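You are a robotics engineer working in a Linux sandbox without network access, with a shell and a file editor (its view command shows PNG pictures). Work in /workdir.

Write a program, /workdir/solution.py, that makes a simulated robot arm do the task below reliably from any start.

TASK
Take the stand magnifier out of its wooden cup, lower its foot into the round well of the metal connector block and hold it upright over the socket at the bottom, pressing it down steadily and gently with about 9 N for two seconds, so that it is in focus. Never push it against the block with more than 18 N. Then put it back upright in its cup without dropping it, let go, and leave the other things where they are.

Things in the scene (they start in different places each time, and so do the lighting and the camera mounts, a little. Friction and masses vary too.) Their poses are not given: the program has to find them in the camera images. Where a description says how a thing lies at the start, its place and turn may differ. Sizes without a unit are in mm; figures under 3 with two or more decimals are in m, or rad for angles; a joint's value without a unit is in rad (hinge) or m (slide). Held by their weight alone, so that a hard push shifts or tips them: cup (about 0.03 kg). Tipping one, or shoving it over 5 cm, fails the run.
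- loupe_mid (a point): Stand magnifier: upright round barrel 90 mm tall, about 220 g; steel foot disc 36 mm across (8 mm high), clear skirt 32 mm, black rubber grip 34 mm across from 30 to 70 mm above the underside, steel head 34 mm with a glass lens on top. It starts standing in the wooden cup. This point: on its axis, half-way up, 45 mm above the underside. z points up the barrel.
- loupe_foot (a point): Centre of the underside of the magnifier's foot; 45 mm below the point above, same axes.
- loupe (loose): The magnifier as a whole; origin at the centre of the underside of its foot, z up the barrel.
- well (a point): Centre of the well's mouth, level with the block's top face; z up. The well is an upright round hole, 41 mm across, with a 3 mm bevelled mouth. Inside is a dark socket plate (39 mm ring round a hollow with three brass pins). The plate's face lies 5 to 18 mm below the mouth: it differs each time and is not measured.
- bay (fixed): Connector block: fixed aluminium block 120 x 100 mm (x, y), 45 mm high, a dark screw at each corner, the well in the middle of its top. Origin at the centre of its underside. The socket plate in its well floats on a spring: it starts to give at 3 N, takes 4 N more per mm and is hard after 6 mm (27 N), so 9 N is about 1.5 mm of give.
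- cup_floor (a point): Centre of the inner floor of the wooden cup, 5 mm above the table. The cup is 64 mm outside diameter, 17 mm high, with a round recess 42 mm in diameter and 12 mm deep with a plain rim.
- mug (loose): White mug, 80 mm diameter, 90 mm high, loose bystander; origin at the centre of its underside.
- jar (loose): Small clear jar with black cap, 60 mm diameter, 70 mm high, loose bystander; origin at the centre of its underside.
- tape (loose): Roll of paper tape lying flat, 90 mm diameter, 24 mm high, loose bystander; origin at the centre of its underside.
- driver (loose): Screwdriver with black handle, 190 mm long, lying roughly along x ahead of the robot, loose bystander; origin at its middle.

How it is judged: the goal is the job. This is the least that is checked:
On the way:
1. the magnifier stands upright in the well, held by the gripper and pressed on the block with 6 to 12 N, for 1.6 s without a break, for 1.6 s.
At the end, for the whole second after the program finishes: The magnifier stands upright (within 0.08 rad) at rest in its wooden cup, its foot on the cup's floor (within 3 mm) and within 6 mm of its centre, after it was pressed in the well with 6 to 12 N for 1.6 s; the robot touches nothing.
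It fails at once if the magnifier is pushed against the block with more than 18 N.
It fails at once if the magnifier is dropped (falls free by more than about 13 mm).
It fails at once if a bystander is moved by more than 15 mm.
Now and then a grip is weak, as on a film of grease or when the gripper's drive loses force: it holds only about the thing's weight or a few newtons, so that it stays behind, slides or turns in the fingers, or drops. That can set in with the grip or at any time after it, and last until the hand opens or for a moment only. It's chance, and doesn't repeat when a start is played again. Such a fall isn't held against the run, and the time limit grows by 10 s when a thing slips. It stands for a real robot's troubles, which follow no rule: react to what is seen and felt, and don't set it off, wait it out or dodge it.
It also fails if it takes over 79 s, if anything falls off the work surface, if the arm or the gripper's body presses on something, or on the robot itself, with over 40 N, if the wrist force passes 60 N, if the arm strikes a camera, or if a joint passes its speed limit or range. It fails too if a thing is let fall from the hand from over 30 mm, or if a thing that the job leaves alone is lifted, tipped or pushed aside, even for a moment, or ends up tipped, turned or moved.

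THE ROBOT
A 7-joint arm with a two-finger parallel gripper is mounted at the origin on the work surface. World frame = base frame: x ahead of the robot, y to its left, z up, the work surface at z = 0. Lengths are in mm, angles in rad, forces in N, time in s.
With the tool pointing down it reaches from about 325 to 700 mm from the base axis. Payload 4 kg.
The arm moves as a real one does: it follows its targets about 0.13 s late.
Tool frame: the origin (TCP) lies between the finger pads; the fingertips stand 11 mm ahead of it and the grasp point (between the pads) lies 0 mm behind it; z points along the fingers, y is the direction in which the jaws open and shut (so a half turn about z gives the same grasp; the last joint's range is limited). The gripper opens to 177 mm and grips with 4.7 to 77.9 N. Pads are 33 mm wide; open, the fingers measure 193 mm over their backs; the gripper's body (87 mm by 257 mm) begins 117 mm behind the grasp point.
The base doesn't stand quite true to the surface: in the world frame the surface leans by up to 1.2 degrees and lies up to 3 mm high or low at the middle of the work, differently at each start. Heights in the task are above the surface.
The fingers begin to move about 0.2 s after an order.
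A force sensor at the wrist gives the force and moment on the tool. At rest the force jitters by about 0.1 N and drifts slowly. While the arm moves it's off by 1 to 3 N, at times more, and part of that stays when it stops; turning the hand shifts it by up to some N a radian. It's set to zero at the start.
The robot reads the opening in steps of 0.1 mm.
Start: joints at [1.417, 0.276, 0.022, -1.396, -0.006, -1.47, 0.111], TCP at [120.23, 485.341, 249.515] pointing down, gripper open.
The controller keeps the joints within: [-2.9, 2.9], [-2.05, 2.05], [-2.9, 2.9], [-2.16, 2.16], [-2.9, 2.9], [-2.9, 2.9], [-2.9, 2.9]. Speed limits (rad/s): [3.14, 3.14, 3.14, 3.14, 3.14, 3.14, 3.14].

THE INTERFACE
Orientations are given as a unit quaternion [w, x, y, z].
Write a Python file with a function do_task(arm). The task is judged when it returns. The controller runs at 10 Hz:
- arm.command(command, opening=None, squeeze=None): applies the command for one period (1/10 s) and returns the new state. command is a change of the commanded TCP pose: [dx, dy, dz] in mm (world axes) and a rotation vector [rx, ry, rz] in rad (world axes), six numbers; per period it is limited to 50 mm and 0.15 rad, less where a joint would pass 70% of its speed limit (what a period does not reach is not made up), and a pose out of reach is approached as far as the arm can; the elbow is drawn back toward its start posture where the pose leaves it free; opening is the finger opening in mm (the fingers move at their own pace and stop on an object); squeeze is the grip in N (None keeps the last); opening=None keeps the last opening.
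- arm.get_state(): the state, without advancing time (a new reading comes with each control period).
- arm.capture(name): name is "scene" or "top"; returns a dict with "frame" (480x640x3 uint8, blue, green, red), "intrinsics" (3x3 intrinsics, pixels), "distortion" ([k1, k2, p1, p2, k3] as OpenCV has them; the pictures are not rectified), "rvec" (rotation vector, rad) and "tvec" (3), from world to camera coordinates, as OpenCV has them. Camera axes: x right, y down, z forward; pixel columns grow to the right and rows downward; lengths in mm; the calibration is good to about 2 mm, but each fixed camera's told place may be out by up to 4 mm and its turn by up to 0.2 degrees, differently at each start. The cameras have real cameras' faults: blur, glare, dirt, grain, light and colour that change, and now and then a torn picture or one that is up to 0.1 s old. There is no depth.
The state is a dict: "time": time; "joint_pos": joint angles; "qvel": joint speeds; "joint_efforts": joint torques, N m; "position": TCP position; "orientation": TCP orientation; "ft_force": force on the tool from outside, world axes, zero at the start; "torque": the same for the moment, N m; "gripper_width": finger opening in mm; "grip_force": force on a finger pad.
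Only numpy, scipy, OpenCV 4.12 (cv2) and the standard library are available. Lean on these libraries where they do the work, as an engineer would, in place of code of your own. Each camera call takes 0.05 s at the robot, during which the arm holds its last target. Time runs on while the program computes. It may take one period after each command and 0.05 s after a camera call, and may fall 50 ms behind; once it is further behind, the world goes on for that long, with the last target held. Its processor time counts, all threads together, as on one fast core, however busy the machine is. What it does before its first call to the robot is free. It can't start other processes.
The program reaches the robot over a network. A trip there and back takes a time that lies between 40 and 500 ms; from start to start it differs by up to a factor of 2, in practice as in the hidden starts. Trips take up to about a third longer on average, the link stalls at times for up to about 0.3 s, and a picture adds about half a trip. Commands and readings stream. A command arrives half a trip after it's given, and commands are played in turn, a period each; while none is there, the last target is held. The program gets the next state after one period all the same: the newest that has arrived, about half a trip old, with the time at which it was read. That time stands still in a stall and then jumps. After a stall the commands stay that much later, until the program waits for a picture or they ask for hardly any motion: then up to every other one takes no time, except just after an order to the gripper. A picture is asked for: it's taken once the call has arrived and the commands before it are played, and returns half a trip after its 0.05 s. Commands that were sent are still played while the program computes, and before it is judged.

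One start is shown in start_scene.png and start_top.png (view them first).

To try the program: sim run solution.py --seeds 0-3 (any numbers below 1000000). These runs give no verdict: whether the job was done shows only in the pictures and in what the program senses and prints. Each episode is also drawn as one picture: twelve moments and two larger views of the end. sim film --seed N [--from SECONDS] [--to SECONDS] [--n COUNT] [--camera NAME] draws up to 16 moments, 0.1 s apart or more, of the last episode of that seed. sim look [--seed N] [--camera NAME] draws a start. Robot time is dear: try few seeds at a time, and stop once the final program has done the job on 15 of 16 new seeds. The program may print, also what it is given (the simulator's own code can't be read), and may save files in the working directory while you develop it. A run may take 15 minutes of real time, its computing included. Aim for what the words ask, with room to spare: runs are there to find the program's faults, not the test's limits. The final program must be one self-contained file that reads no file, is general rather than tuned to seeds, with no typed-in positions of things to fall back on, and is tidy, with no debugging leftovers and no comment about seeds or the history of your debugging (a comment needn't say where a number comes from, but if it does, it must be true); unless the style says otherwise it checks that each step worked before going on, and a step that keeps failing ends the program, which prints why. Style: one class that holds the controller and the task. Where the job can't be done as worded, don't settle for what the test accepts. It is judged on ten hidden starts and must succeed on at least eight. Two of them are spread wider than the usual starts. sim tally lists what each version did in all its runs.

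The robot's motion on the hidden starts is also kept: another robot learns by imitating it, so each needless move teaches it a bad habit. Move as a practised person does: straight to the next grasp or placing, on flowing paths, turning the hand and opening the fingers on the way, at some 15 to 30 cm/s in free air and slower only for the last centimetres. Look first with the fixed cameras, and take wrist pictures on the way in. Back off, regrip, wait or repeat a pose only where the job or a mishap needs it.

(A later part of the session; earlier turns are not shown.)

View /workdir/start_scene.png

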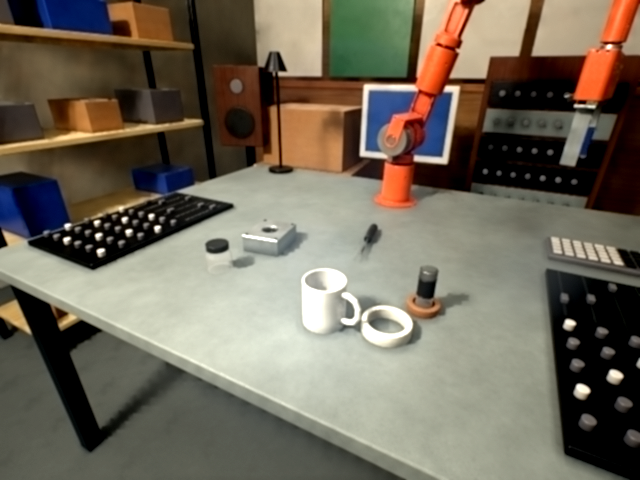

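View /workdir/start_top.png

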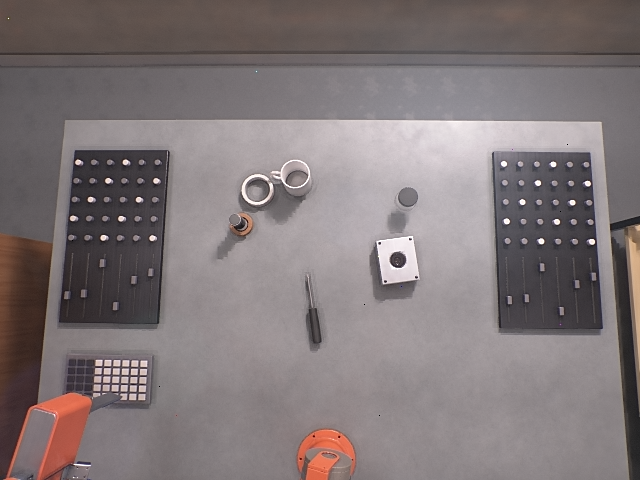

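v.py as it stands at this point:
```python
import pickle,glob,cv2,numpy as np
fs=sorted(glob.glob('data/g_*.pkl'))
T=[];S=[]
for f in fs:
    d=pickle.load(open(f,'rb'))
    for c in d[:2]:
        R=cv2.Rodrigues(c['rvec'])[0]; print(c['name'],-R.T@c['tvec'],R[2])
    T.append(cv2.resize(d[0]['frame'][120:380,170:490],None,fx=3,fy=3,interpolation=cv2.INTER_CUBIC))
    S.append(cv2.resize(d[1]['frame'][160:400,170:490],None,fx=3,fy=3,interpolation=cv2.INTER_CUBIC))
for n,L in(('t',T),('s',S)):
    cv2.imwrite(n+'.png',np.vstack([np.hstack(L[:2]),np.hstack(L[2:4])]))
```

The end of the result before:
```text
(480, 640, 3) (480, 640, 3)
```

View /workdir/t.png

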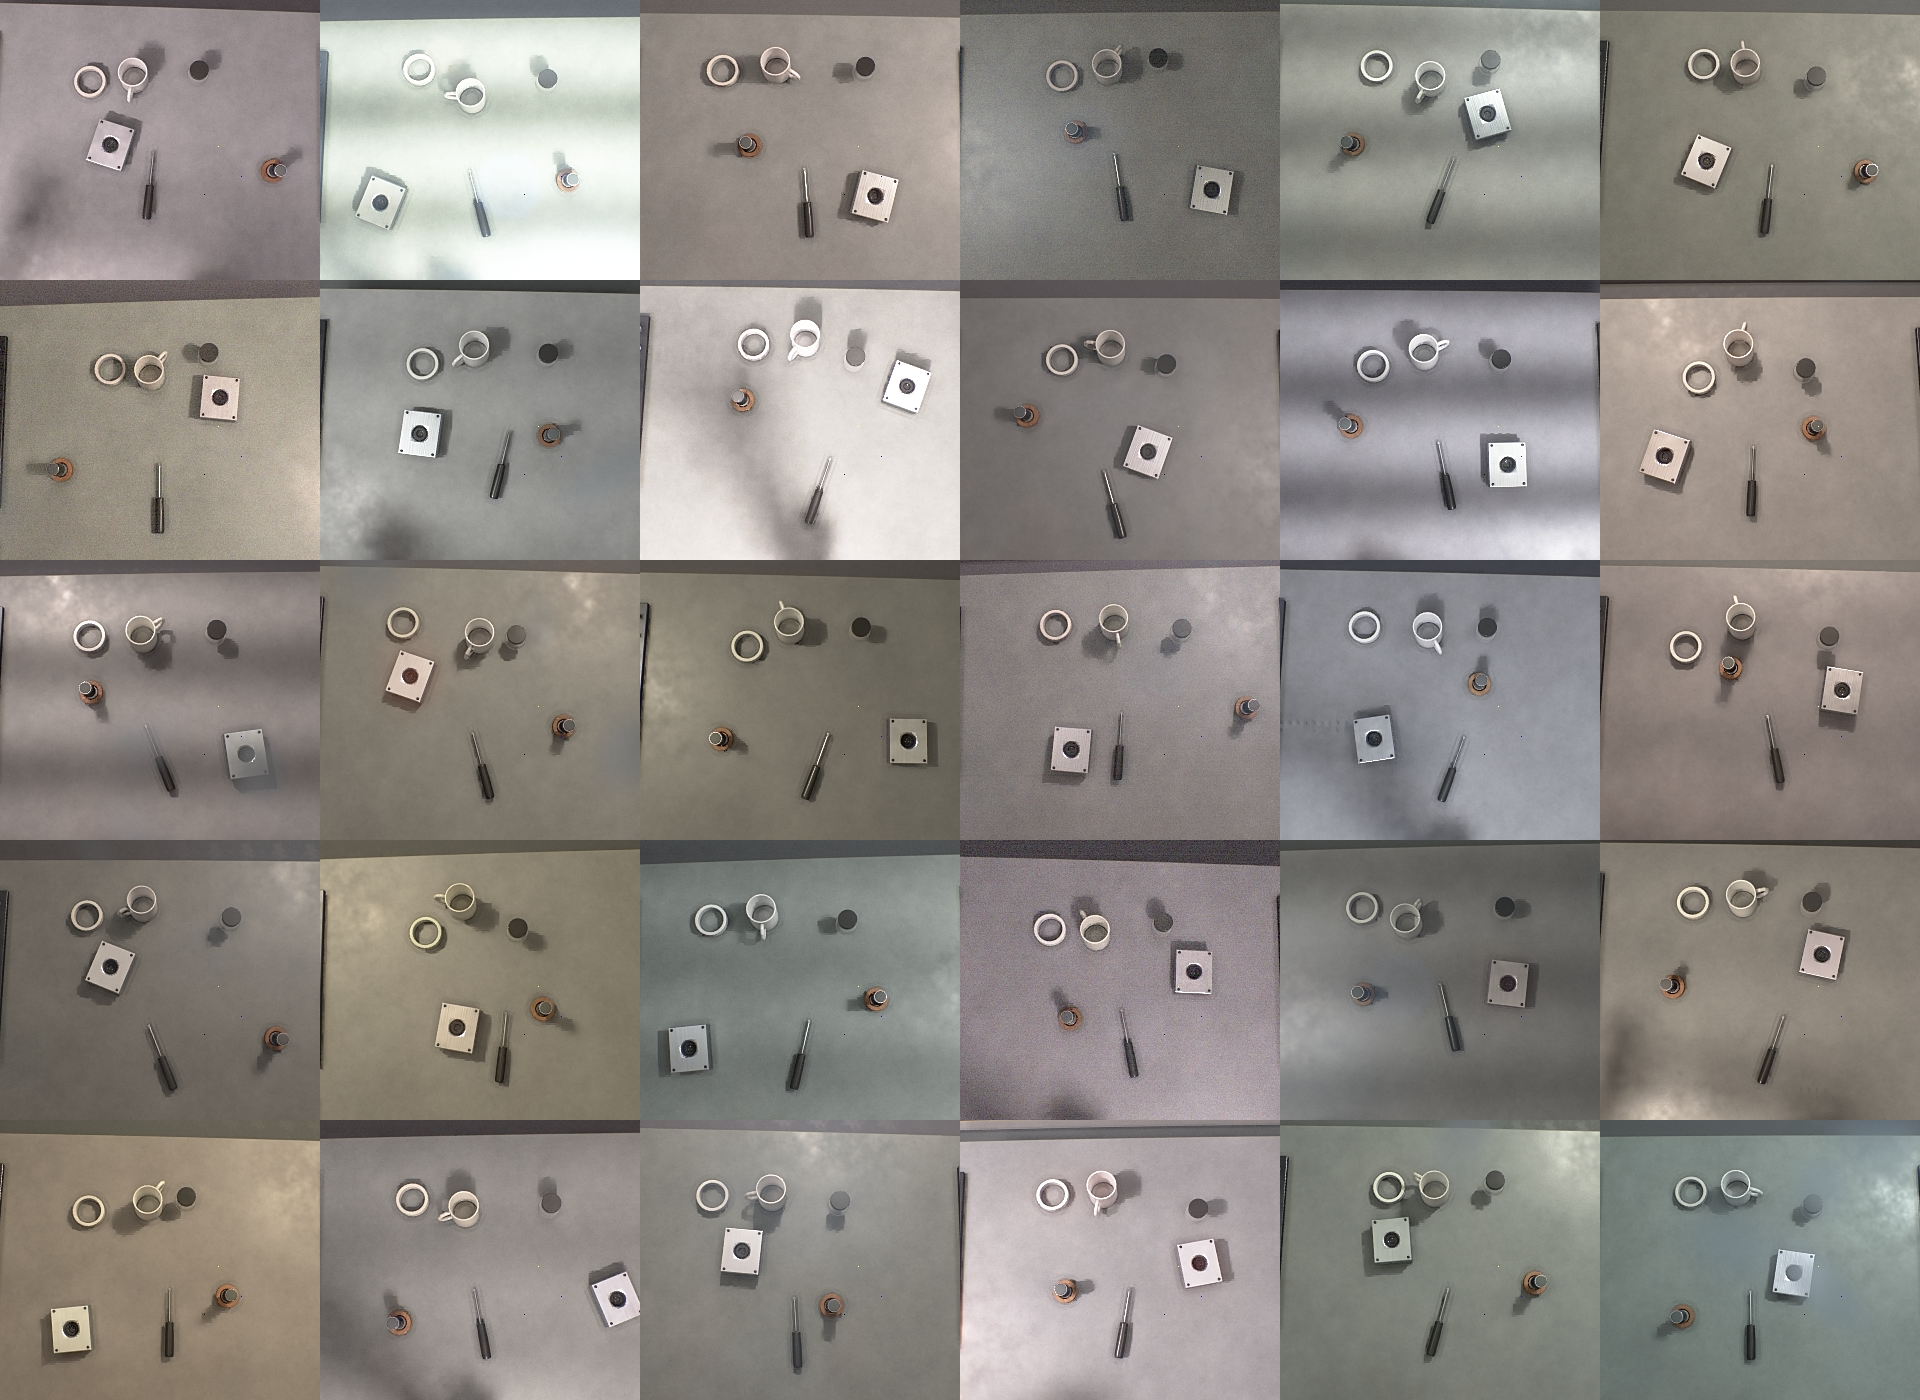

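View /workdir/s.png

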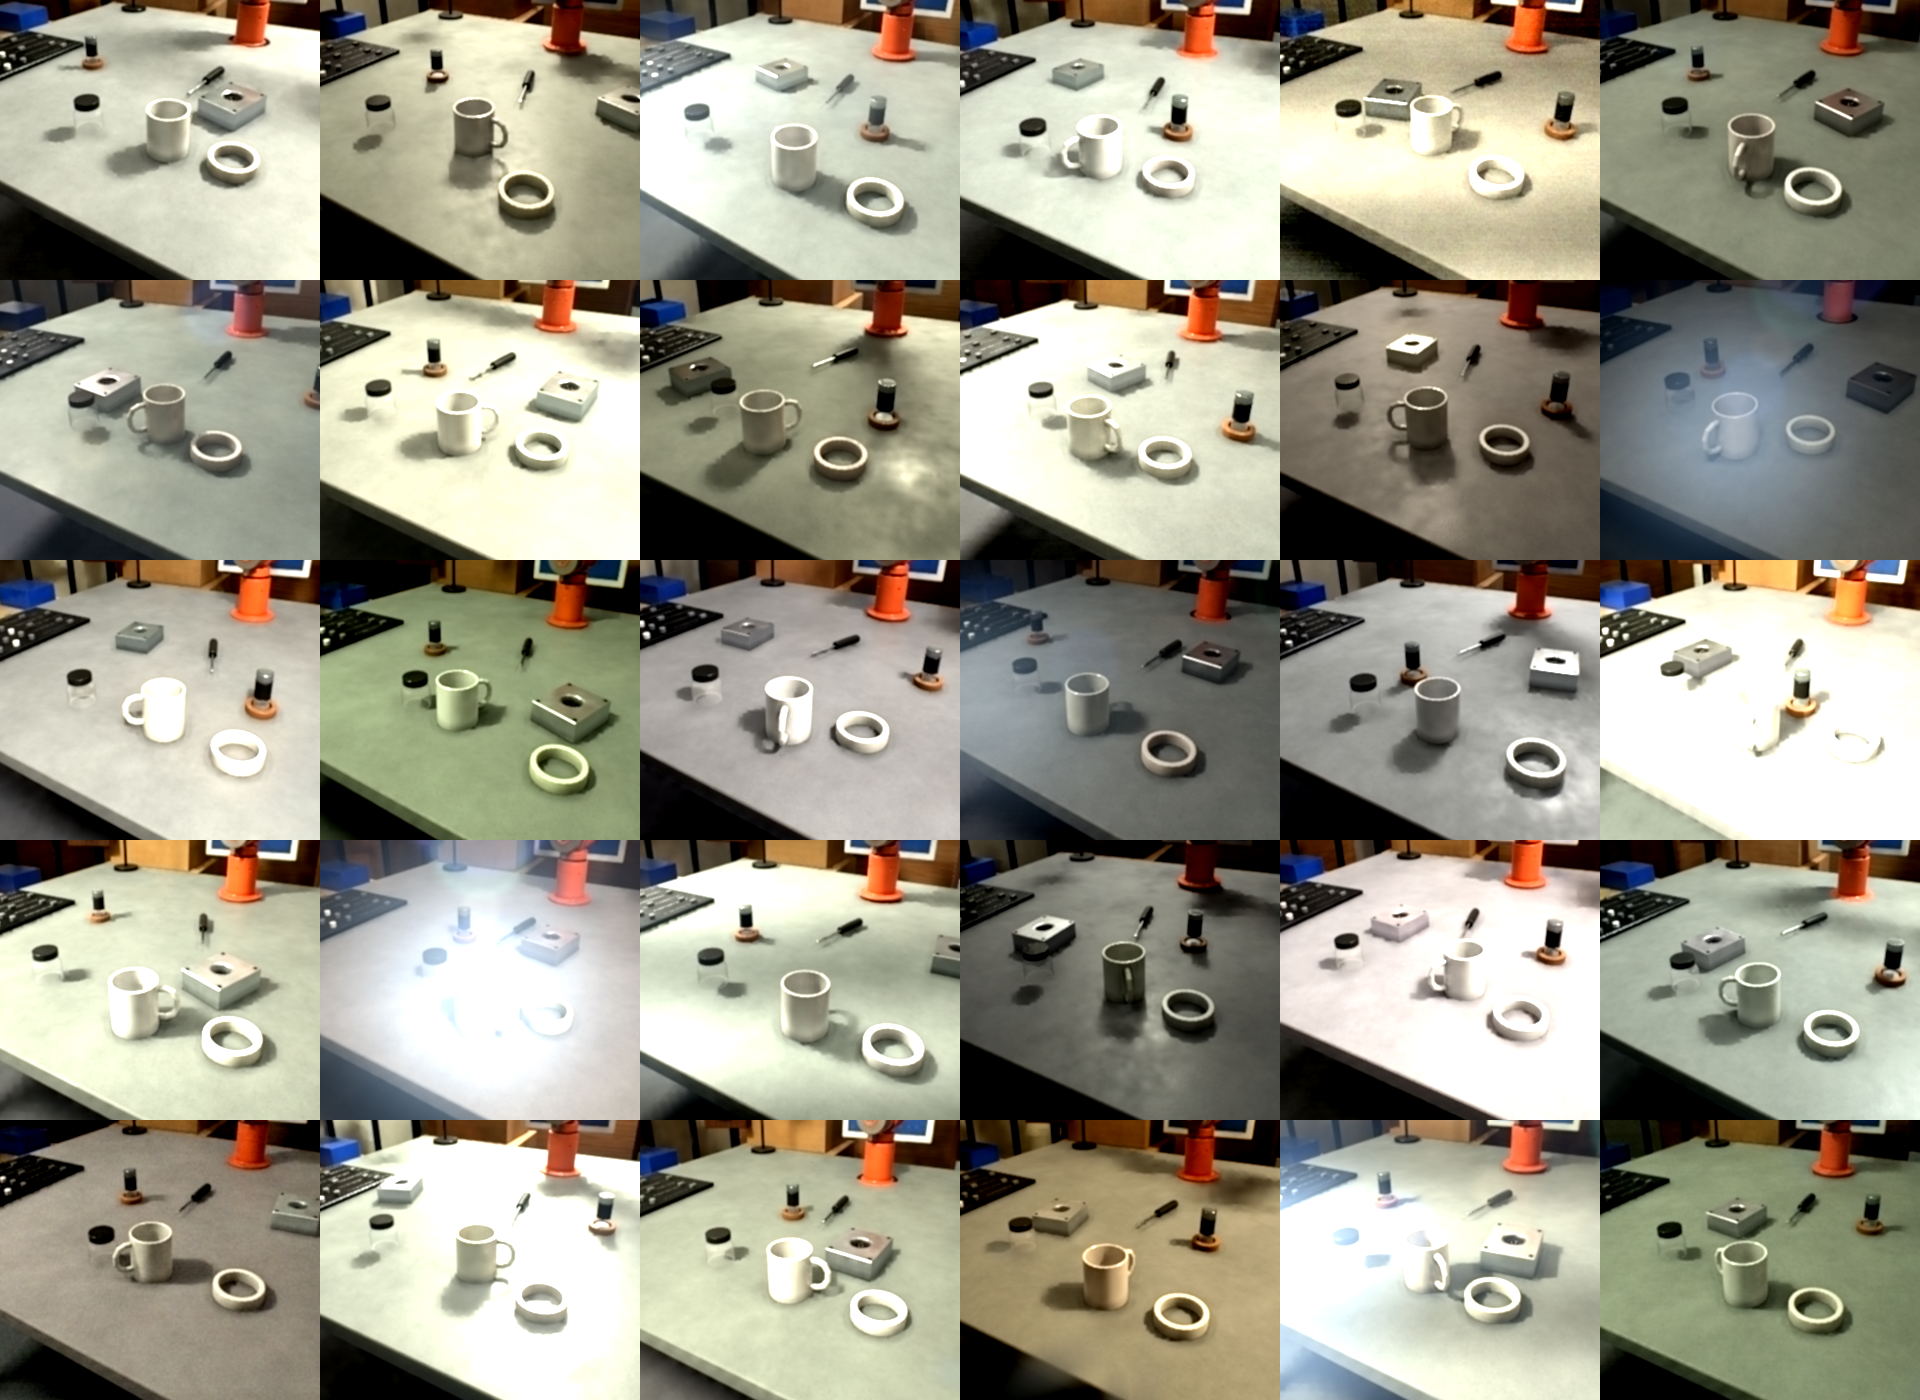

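```bash
cd /workdir; cat > v.py <<'E'
import pickle,glob,cv2,numpy as np
fs=sorted(glob.glob('data/g_*.pkl'))
P=[[(259,304),(384,259),(435,235),(292,230)],[(387,247),(219,224),(264,230),(441,297)],[(366,232),(248,274),(280,247),(440,257)],[(221,245),(396,315),(453,283),(292,212)]]
rows=[]
for f,p in zip(fs,P):
    d=pickle.load(open(f,'rb'))
    t=np.mean([c['frame'] for c in d[0::2]],0).astype('u1');s=np.mean([c['frame'] for c in d[1::2]],0).astype('u1')
    rows.append(np.hstack([cv2.resize(im[y-35:y+35,x-35:x+35],None,fx=6,fy=6,interpolation=cv2.INTER_CUBIC) for im,(x,y) in zip((t,t,s,s),p)]))
cv2.imwrite('t.png',np.vstack(rows))
E
python3 v.py
```

View /workdir/t.png

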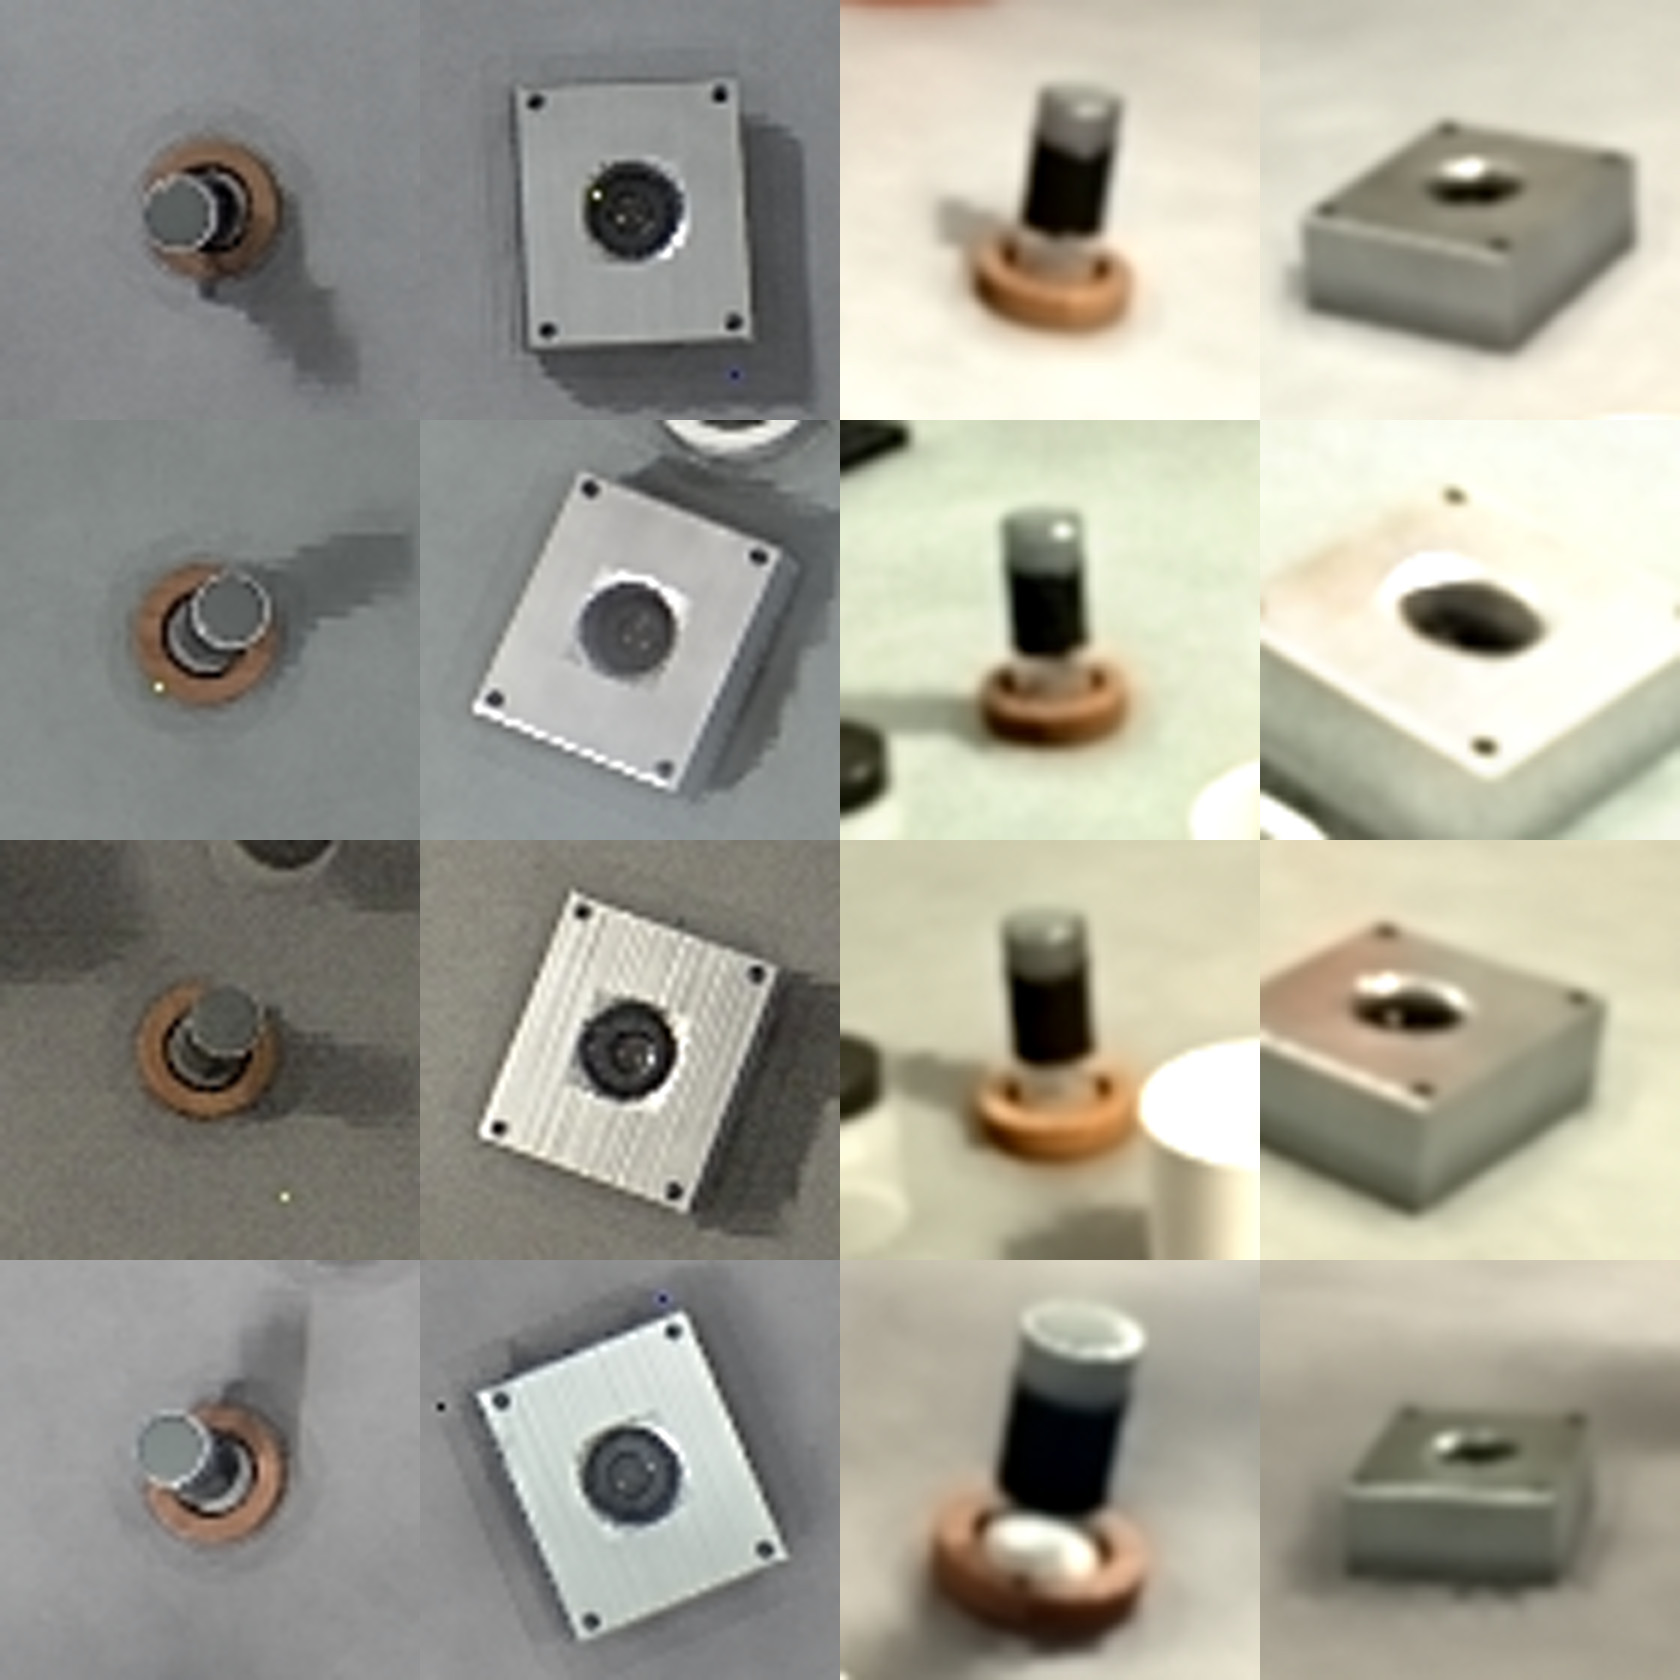

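```bash
cd /workdir; cat > vis.py <<'E'
import cv2, numpy as np
from scipy.optimize import least_squares
from scipy.special import expit
UP=np.array([0,0,1.])
def project(pic,p):
    return cv2.projectPoints(np.asarray(p,float).reshape(-1,3),pic['rvec'],pic['tvec'],pic['intrinsics'],pic['distortion'])[0][:,0]
def eye(pic): return -cv2.Rodrigues(pic['rvec'])[0].T@pic['tvec']
def back(pic,px,z):
    n=cv2.undistortPoints(np.array(px,float).reshape(1,1,2),pic['intrinsics'],pic['distortion']).ravel()
    r=cv2.Rodrigues(pic['rvec'])[0].T@np.r_[n,1];e=eye(pic)
    return e+r*(z-e[2])/r[2]
def cyl(r,z0,z1,x=0,y=0,n=20):
    a=np.linspace(0,2*np.pi,n,endpoint=False); r=r*(1+ (np.pi/n)**2/3)
    return np.vstack([np.c_[x+r*np.cos(a),y+r*np.sin(a),np.full(n,z)] for z in {z0,z1}])
def loupe_parts():
    return [cyl(18,7,8),cyl(16,12,30),cyl(17,30,70),cyl(17,70,90),cyl(17,90,90),cyl(14,90,90)]
def cup_parts():
    return [cyl(32,-5,12),cyl(32,12,12),cyl(21,12,12)]
def block_parts(yaw,eye_dir,sx=51,sy=41):
    R=cv2.Rodrigues(UP*yaw)[0]
    c=np.array([[60,50,0],[-60,50,0],[-60,-50,0],[60,-50,0.]])
    parts=[]
    for a,b in zip(c,np.roll(c,1,0)):
        if (R@(a+b))@eye_dir>0.08*np.linalg.norm(a+b)*np.linalg.norm(eye_dir): parts.append(np.array([a,b,a-45*UP,b-45*UP]))
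    parts+=[c]+[cyl(3.7,0,0,np.sign(q[0])*sx,np.sign(q[1])*sy,8) for q in c]+[cyl(23.5,0,0),cyl(20.5,-3,-3)]
    return [p@R.T for p in parts]
def cover(poly,grid,soft):
    h=cv2.convexHull(poly.astype(np.float32))[:,0]
    e=np.roll(h,-1,0)-h
    n=np.c_[e[:,1],-e[:,0]]/np.maximum(np.linalg.norm(e,axis=1),1e-6)[:,None]
    d=(n@grid-(n*h).sum(1)[:,None]).max(0)
    return expit(-d/soft)
def fit(pic,model,x0,steps,soft,margin=4,chroma=2.,dbg=None):
    """model(x)->list of convex point sets"""
    pts=project(pic,np.vstack(model(x0)))
    mask=np.zeros((480,640),np.uint8)
    cv2.fillConvexPoly(mask,cv2.convexHull(np.round(pts).astype(np.int32)),1)
    mask=cv2.dilate(mask,cv2.getStructuringElement(cv2.MORPH_ELLIPSE,(2*margin+1,)*2))
    v,u=np.nonzero(mask); grid=np.float32([u,v])
    img=cv2.cvtColor(cv2.GaussianBlur(pic['frame'],(0,0),.6),cv2.COLOR_BGR2YCrCb)[v,u]*np.array([1,chroma,chroma])
    g=(grid-grid.mean(1)[:,None])/20
    w=np.ones(len(u))
    def design(x):
        parts=model(x); px=np.split(project(pic,np.vstack(parts)),np.cumsum([len(p) for p in parts])[:-1])
        free=np.ones(len(u),np.float32);cols=[]
        for p in px[::-1]:
            c=cover(p,grid,soft)*free; free=free-c; cols.append(c)
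        return np.array(cols+[free,g[0],g[1]],float).T
    def resid(x):
        A=design(x); Aw=A*w[:,None]
        col=np.linalg.solve(Aw.T@Aw+1e-4*np.eye(A.shape[1]),Aw.T@(img*w[:,None]))
        return img-A@col
    x=np.array(x0,float);steps=np.array(steps,float)
    for k in range(2):
        s=least_squares(lambda d:(resid(x+d*steps)*w[:,None]).ravel(),np.zeros(len(x)),jac=lambda d:np.array([((resid(x+(d+.2*e)*steps)-resid(x+(d-.2*e)*steps))*w[:,None]).ravel()/.4 for e in np.eye(len(x))]).T,max_nfev=8,ftol=1e-3,xtol=1e-2,x_scale=5)
        x=x+s.x*steps
        r=resid(x);n=np.linalg.norm(r,axis=1); w=1/np.sqrt(1+(n/(2.5*np.median(n)+2))**2)
    B=np.c_[np.ones(len(u)),g.T]; base=img-B@np.linalg.lstsq(B,img,rcond=None)[0]
    score=1-(r**2).sum()/(base**2).sum()
    if dbg is not None:
        c=np.round(pts.mean(0)).astype(int); im=pic['frame'].copy(); im2=im.copy()
        im2[v,u]=cv2.cvtColor(np.clip((img-r)/[1,chroma,chroma],0,255).astype('u1')[None],cv2.COLOR_YCrCb2BGR)[0]
        dbg.append(np.vstack([cv2.resize(cv2.getRectSubPix(i,(70,70),tuple(map(float,c))),None,fx=3,fy=3,interpolation=cv2.INTER_CUBIC) for i in(im,im2)]))
    return x,score
CELL=3.
def plan(pic,z):
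    xs=np.arange(200,850,CELL);ys=np.arange(-480,480,CELL)
    X,Y=np.meshgrid(xs[::6],ys[::6],indexing='ij')
    m=project(pic,np.c_[X.ravel(),Y.ravel(),np.full(X.size,z)]).reshape(*X.shape,2).astype('f4')
    J,I=np.meshgrid(np.arange(len(ys),dtype='f4')/6,np.arange(len(xs),dtype='f4')/6)
    m=cv2.remap(m,J,I,cv2.INTER_LINEAR,borderMode=cv2.BORDER_REPLICATE)
    return cv2.remap(pic['frame'],m,None,cv2.INTER_LINEAR,borderMode=cv2.BORDER_REPLICATE).astype('f4'),xs,ys
def band(a,s=3): return cv2.GaussianBlur(a,(0,0),.7)-cv2.GaussianBlur(a,(0,0),s)
def find_block(pic):
    im,xs,ys=plan(pic,45); g=band(im.mean(2)); g=g/np.sqrt(cv2.GaussianBlur(g*g,(0,0),3)+9)
    n=30;X,Y=np.mgrid[-n:n+1,-n:n+1]*CELL;best=(-1,)
    for yaw in np.arange(-90,90,6)*np.pi/180:
        a=np.abs(X*np.cos(yaw)+Y*np.sin(yaw));b=np.abs(-X*np.sin(yaw)+Y*np.cos(yaw))
        t=np.where((a<60)&(b<50),1,.5)*(np.hypot(a,b)>21)*(np.hypot(a-51,b-41)>4)
        sc=cv2.matchTemplate(g,band(t.astype('f4')),cv2.TM_CCOEFF_NORMED)
        _,m,_,(j,i)=cv2.minMaxLoc(sc)
        if m>best[0]: best=(m,xs[i+n],ys[j+n],yaw); sc[max(i-15,0):i+15,max(j-15,0):j+15]=0; sec=sc.max()
    return best,sec
def find_cup(pic):
    im,xs,ys=plan(pic,15); warm=im[...,2]-im[...,0]*.6-im[...,1]*.4
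    n=17;r=np.hypot(*np.mgrid[-n:n+1,-n:n+1])*CELL
    t=cv2.GaussianBlur(((r>20)&(r<32)).astype('f4'),(0,0),1)
    sc=cv2.matchTemplate(warm,t,cv2.TM_CCOEFF_NORMED)
    _,m,_,(j,i)=cv2.minMaxLoc(sc); sc[max(i-15,0):i+15,max(j-15,0):j+15]=0
    return (m,xs[i+n],ys[j+n]),sc.max()
E
cat > t1.py <<'E'
from vis import *
import pickle,glob,time
np.set_printoptions(precision=2,suppress=True,linewidth=200)
fs=sorted(glob.glob('data/g_*.pkl'))
rows=[]
for f in fs:
    d=pickle.load(open(f,'rb'))
    for k in (0,2,4):
        top,sc=d[k],d[k+1];dbg=[];t=time.time()
        b,s2=find_block(top);c,s3=find_cup(top); t1=time.time()-t
        e=eye(top)-[b[1],b[2],45]
        xb,sb=fit(top,lambda x:[p+[x[0],x[1],45] for p in block_parts(x[2],e,x[3],x[4])],[*b[1:],51,41],[1,1,.02,1,1],.45,dbg=dbg)
        L=cup_parts()+loupe_parts()
        xc,s=fit(top,lambda x:[p+[x[0],x[1],5] for p in L],c[1:],[1,1],.45,dbg=dbg)
        xc2,s_=fit(top,lambda x:[p+[x[0],x[1],5] for p in L[:3]]+[p+[x[2],x[3],5] for p in L[3:]],[*xc,*xc],[1,1,1,1],.45)
        def side(p):
            r=p-eye(sc); a=np.cross(r,UP);a/=np.linalg.norm(a); return np.array([a,UP])
        pc=np.r_[xc,5];A=side(pc)
        yc,s4=fit(sc,lambda x:[p+pc+x@A for p in L],[0,0],[1,1],.65,dbg=dbg)
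        pb=np.r_[xb[:2],45];A=side(pb);B=block_parts(xb[2],eye(sc)-pb)
        yb,s5=fit(sc,lambda x:[p+pb+x@A for p in B],[0,0],[1,1],.65,dbg=dbg)
        print(np.array([b[0],s2,c[0],s3]),xb,xc,xc2[2:]-xc2[:2],yc,yb,np.array([sb,s,s4,s5]),round(t1,2),round(time.time()-t,2))
        if k==0: rows.append(np.hstack(dbg))
cv2.imwrite('t.png',np.vstack([np.hstack(rows[:2]),np.hstack(rows[2:4])]))
top=d[0]
for s in range(10,50):
    p=dict(top,frame=cv2.imread(f'looks/top_{s}.png'))
    b,s2=find_block(p);c,s3=find_cup(p);print(s,np.array([*b,s2]),np.array([*c,s3]))
E
OMP_NUM_THREADS=1 python3 t1.py
```

View /workdir/t.png

```text
[0.62 0.25 0.84 0.56] [ 531.15 -152.41    0.06   51.95   41.82] [401.52 188.66] [-1.55  0.52] [ 3.35 -5.63] [ 1.58 -6.46] [0.86 0.8  0.92 0.88] 0.07 0.63
[0.62 0.24 0.84 0.56] [ 531.13 -152.41    0.06   51.98   41.83] [401.52 188.68] [-1.48  0.6 ] [ 3.33 -5.68] [ 1.55 -6.49] [0.86 0.8  0.92 0.87] 0.07 0.63
[0.63 0.25 0.84 0.57] [ 531.13 -152.4     0.06   51.96   41.81] [401.53 188.66] [-1.6   0.53] [ 3.35 -5.66] [ 1.53 -6.5 ] [0.86 0.8  0.92 0.88] 0.06 0.63
[0.68 0.25 0.85 0.61] [647.5  271.88  -0.39  52.03  42.36] [ 583.31 -185.72] [ 0.18 -1.75] [1.56 7.43] [-5.24  6.52] [0.88 0.81 0.9  0.44] 0.06 0.69
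[0.68 0.25 0.85 0.61] [647.54 271.86  -0.39  52.11  42.38] [ 583.3  -185.72] [ 0.18 -1.73] [1.51 7.48] [-4.83 10.47] [0.89 0.81 0.9  0.52] 0.06 0.81
[0.68 0.24 0.85 0.6 ] [647.54 271.87  -0.39  52.12  42.4 ] [ 583.32 -185.72] [ 0.19 -1.77] [1.49 7.56] [-4.01 12.5 ] [0.89 0.81 0.9  0.63] 0.06 0.77
[0.7  0.2  0.79 0.38] [505.98 192.07  -0.33  52.31  42.2 ] [ 633.14 -130.14] [ 1.17 -1.3 ] [ 4.5  -3.68] [1.14 1.36] [0.91 0.74 0.89 0.77] 0.06 0.62
[0.7  0.21 0.81 0.43] [505.99 192.06  -0.33  52.27  42.15] [ 633.15 -130.05] [ 0.81 -1.07] [ 4.43 -3.6 ] [1.17 1.39] [0.91 0.74 0.89 0.77] 0.06 0.61
[0.7  0.22 0.79 0.37] [506.01 192.08  -0.33  52.26  42.21] [ 633.13 -130.18] [ 1.11 -1.11] [ 4.52 -3.62] [1.16 1.41] [0.91 0.73 0.89 0.78] 0.06 0.6
[0.69 0.3  0.76 0.57] [ 391.51 -191.28    0.36   52.53   41.62] [595.78 287.21] [ 0.4  -0.28] [-6.43 -6.76] [-8.79 -5.24] [0.93 0.77 0.89 0.53] 0.06 0.73
[0.69 0.31 0.76 0.56] [ 391.51 -191.28    0.36   52.52   41.63] [595.78 287.21] [ 0.34 -0.32] [-6.43 -6.79] [-8.7  -5.04] [0.93 0.77 0.89 0.53] 0.06 0.75
[0.69 0.31 0.76 0.56] [ 391.52 -191.28    0.36   52.52   41.62] [595.79 287.21] [ 0.35 -0.27] [-6.43 -6.74] [-8.72 -5.19] [0.93 0.77 0.88 0.52] 0.07 0.72
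10 [  0.71 563.   147.    -0.31   0.24] [   0.79  485.   -300.      0.5 ]
11 [  0.67 410.   282.    -0.42   0.29] [   0.72  458.   -231.      0.37]
12 [   0.69  416.   -189.     -0.31    0.24] [  0.81 566.   153.     0.37]
13 [   0.69  434.   -237.     -0.21    0.23] [  0.66 602.   135.     0.38]
14 [   0.63  644.   -123.      0.21    0.2 ] [  0.73 569.   255.     0.4 ]
15 [  0.71 518.   156.    -0.42   0.24] [   0.78  482.   -282.      0.44]
16 [   0.7   632.   -156.     -0.1     0.24] [  0.79 443.   285.     0.42]
17 [  0.66 539.   174.    -0.1    0.25] [   0.85  530.   -183.      0.44]
18 [   0.68  662.   -288.     -0.42    0.23] [  0.82 638.   171.     0.44]
19 [  0.66 485.   -63.    -0.42   0.27] [  0.79 596.   273.     0.34]
20 [   0.73  449.   -171.      0.      0.23] [  0.79 563.   258.     0.38]
21 [  0.66 482.   270.    -0.31   0.24] [   0.81  551.   -138.      0.38]
22 [   0.68  422.   -219.      0.1     0.25] [  0.79 602.   204.     0.47]
23 [  0.73 644.   201.    -0.31   0.25] [   0.75  500.   -222.      0.41]
24 [   0.68  455.   -282.      0.      0.24] [  0.8  473.   231.     0.35]
25 [  0.72 443.   144.    -0.1    0.23] [   0.75  548.   -342.      0.48]
26 [  0.76 470.   189.     0.1    0.24] [   0.88  620.   -102.      0.5 ]
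27 [   0.73  596.   -216.     -0.21    0.23] [  0.81 671.    93.     0.46]
28 [  0.7  614.   147.    -0.42   0.23] [   0.78  407.   -306.      0.35]
29 [  0.7  446.    75.    -0.21   0.26] [   0.88  494.   -162.      0.48]
30 [  0.69 395.   312.     0.1    0.27] [   0.86  518.   -201.      0.5 ]
31 [   0.67  593.   -192.     -0.1     0.17] [  0.86 473.   153.     0.44]
32 [   0.69  560.   -174.     -0.1     0.28] [  0.64 542.   228.     0.39]
33 [   0.67  641.   -162.     -0.21    0.25] [  0.79 563.   255.     0.4 ]
34 [  0.73 392.   252.     0.1    0.26] [   0.82  473.   -174.      0.42]
35 [   0.64  458.   -360.      0.31    0.26] [  0.78 407.   234.     0.48]
36 [  0.71 602.   168.    -0.1    0.24] [  0.93 449.   -75.     0.38]
37 [   0.68  560.   -207.      0.21    0.27] [  0.82 491.   165.     0.64]
38 [  0.67 632.   141.     0.1    0.24] [   0.81  509.   -252.      0.42]
39 [  0.67 536.   -81.    -0.21   0.26] [  0.84 425.   228.     0.47]
40 [   0.65  482.   -201.     -0.31    0.26] [  0.86 515.   147.     0.52]
41 [  0.67 668.   333.     0.21   0.26] [   0.67  491.   -192.      0.41]
42 [  0.72 587.   144.     0.1    0.25] [   0.78  473.   -183.      0.37]
43 [  0.66 524.   147.     0.21   0.26] [   0.82  530.   -213.      0.47]
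44 [  0.69 431.   237.     0.42   0.25] [   0.82  485.   -237.      0.45]
45 [  0.67 437.   195.     0.21   0.22] [  0.93 542.   -57.     0.45]
46 [  0.78 554.    63.     0.1    0.22] [   0.81  614.   -195.      0.41]
47 [  0.68 620.   219.    -0.31   0.28] [   0.79  710.   -102.      0.41]
48 [  0.69 629.   183.     0.1    0.28] [  0.86 509.   -69.     0.43]
49 [  0.76 521.   231.     0.1    0.24] [   0.83  614.   -261.      0.53]
```

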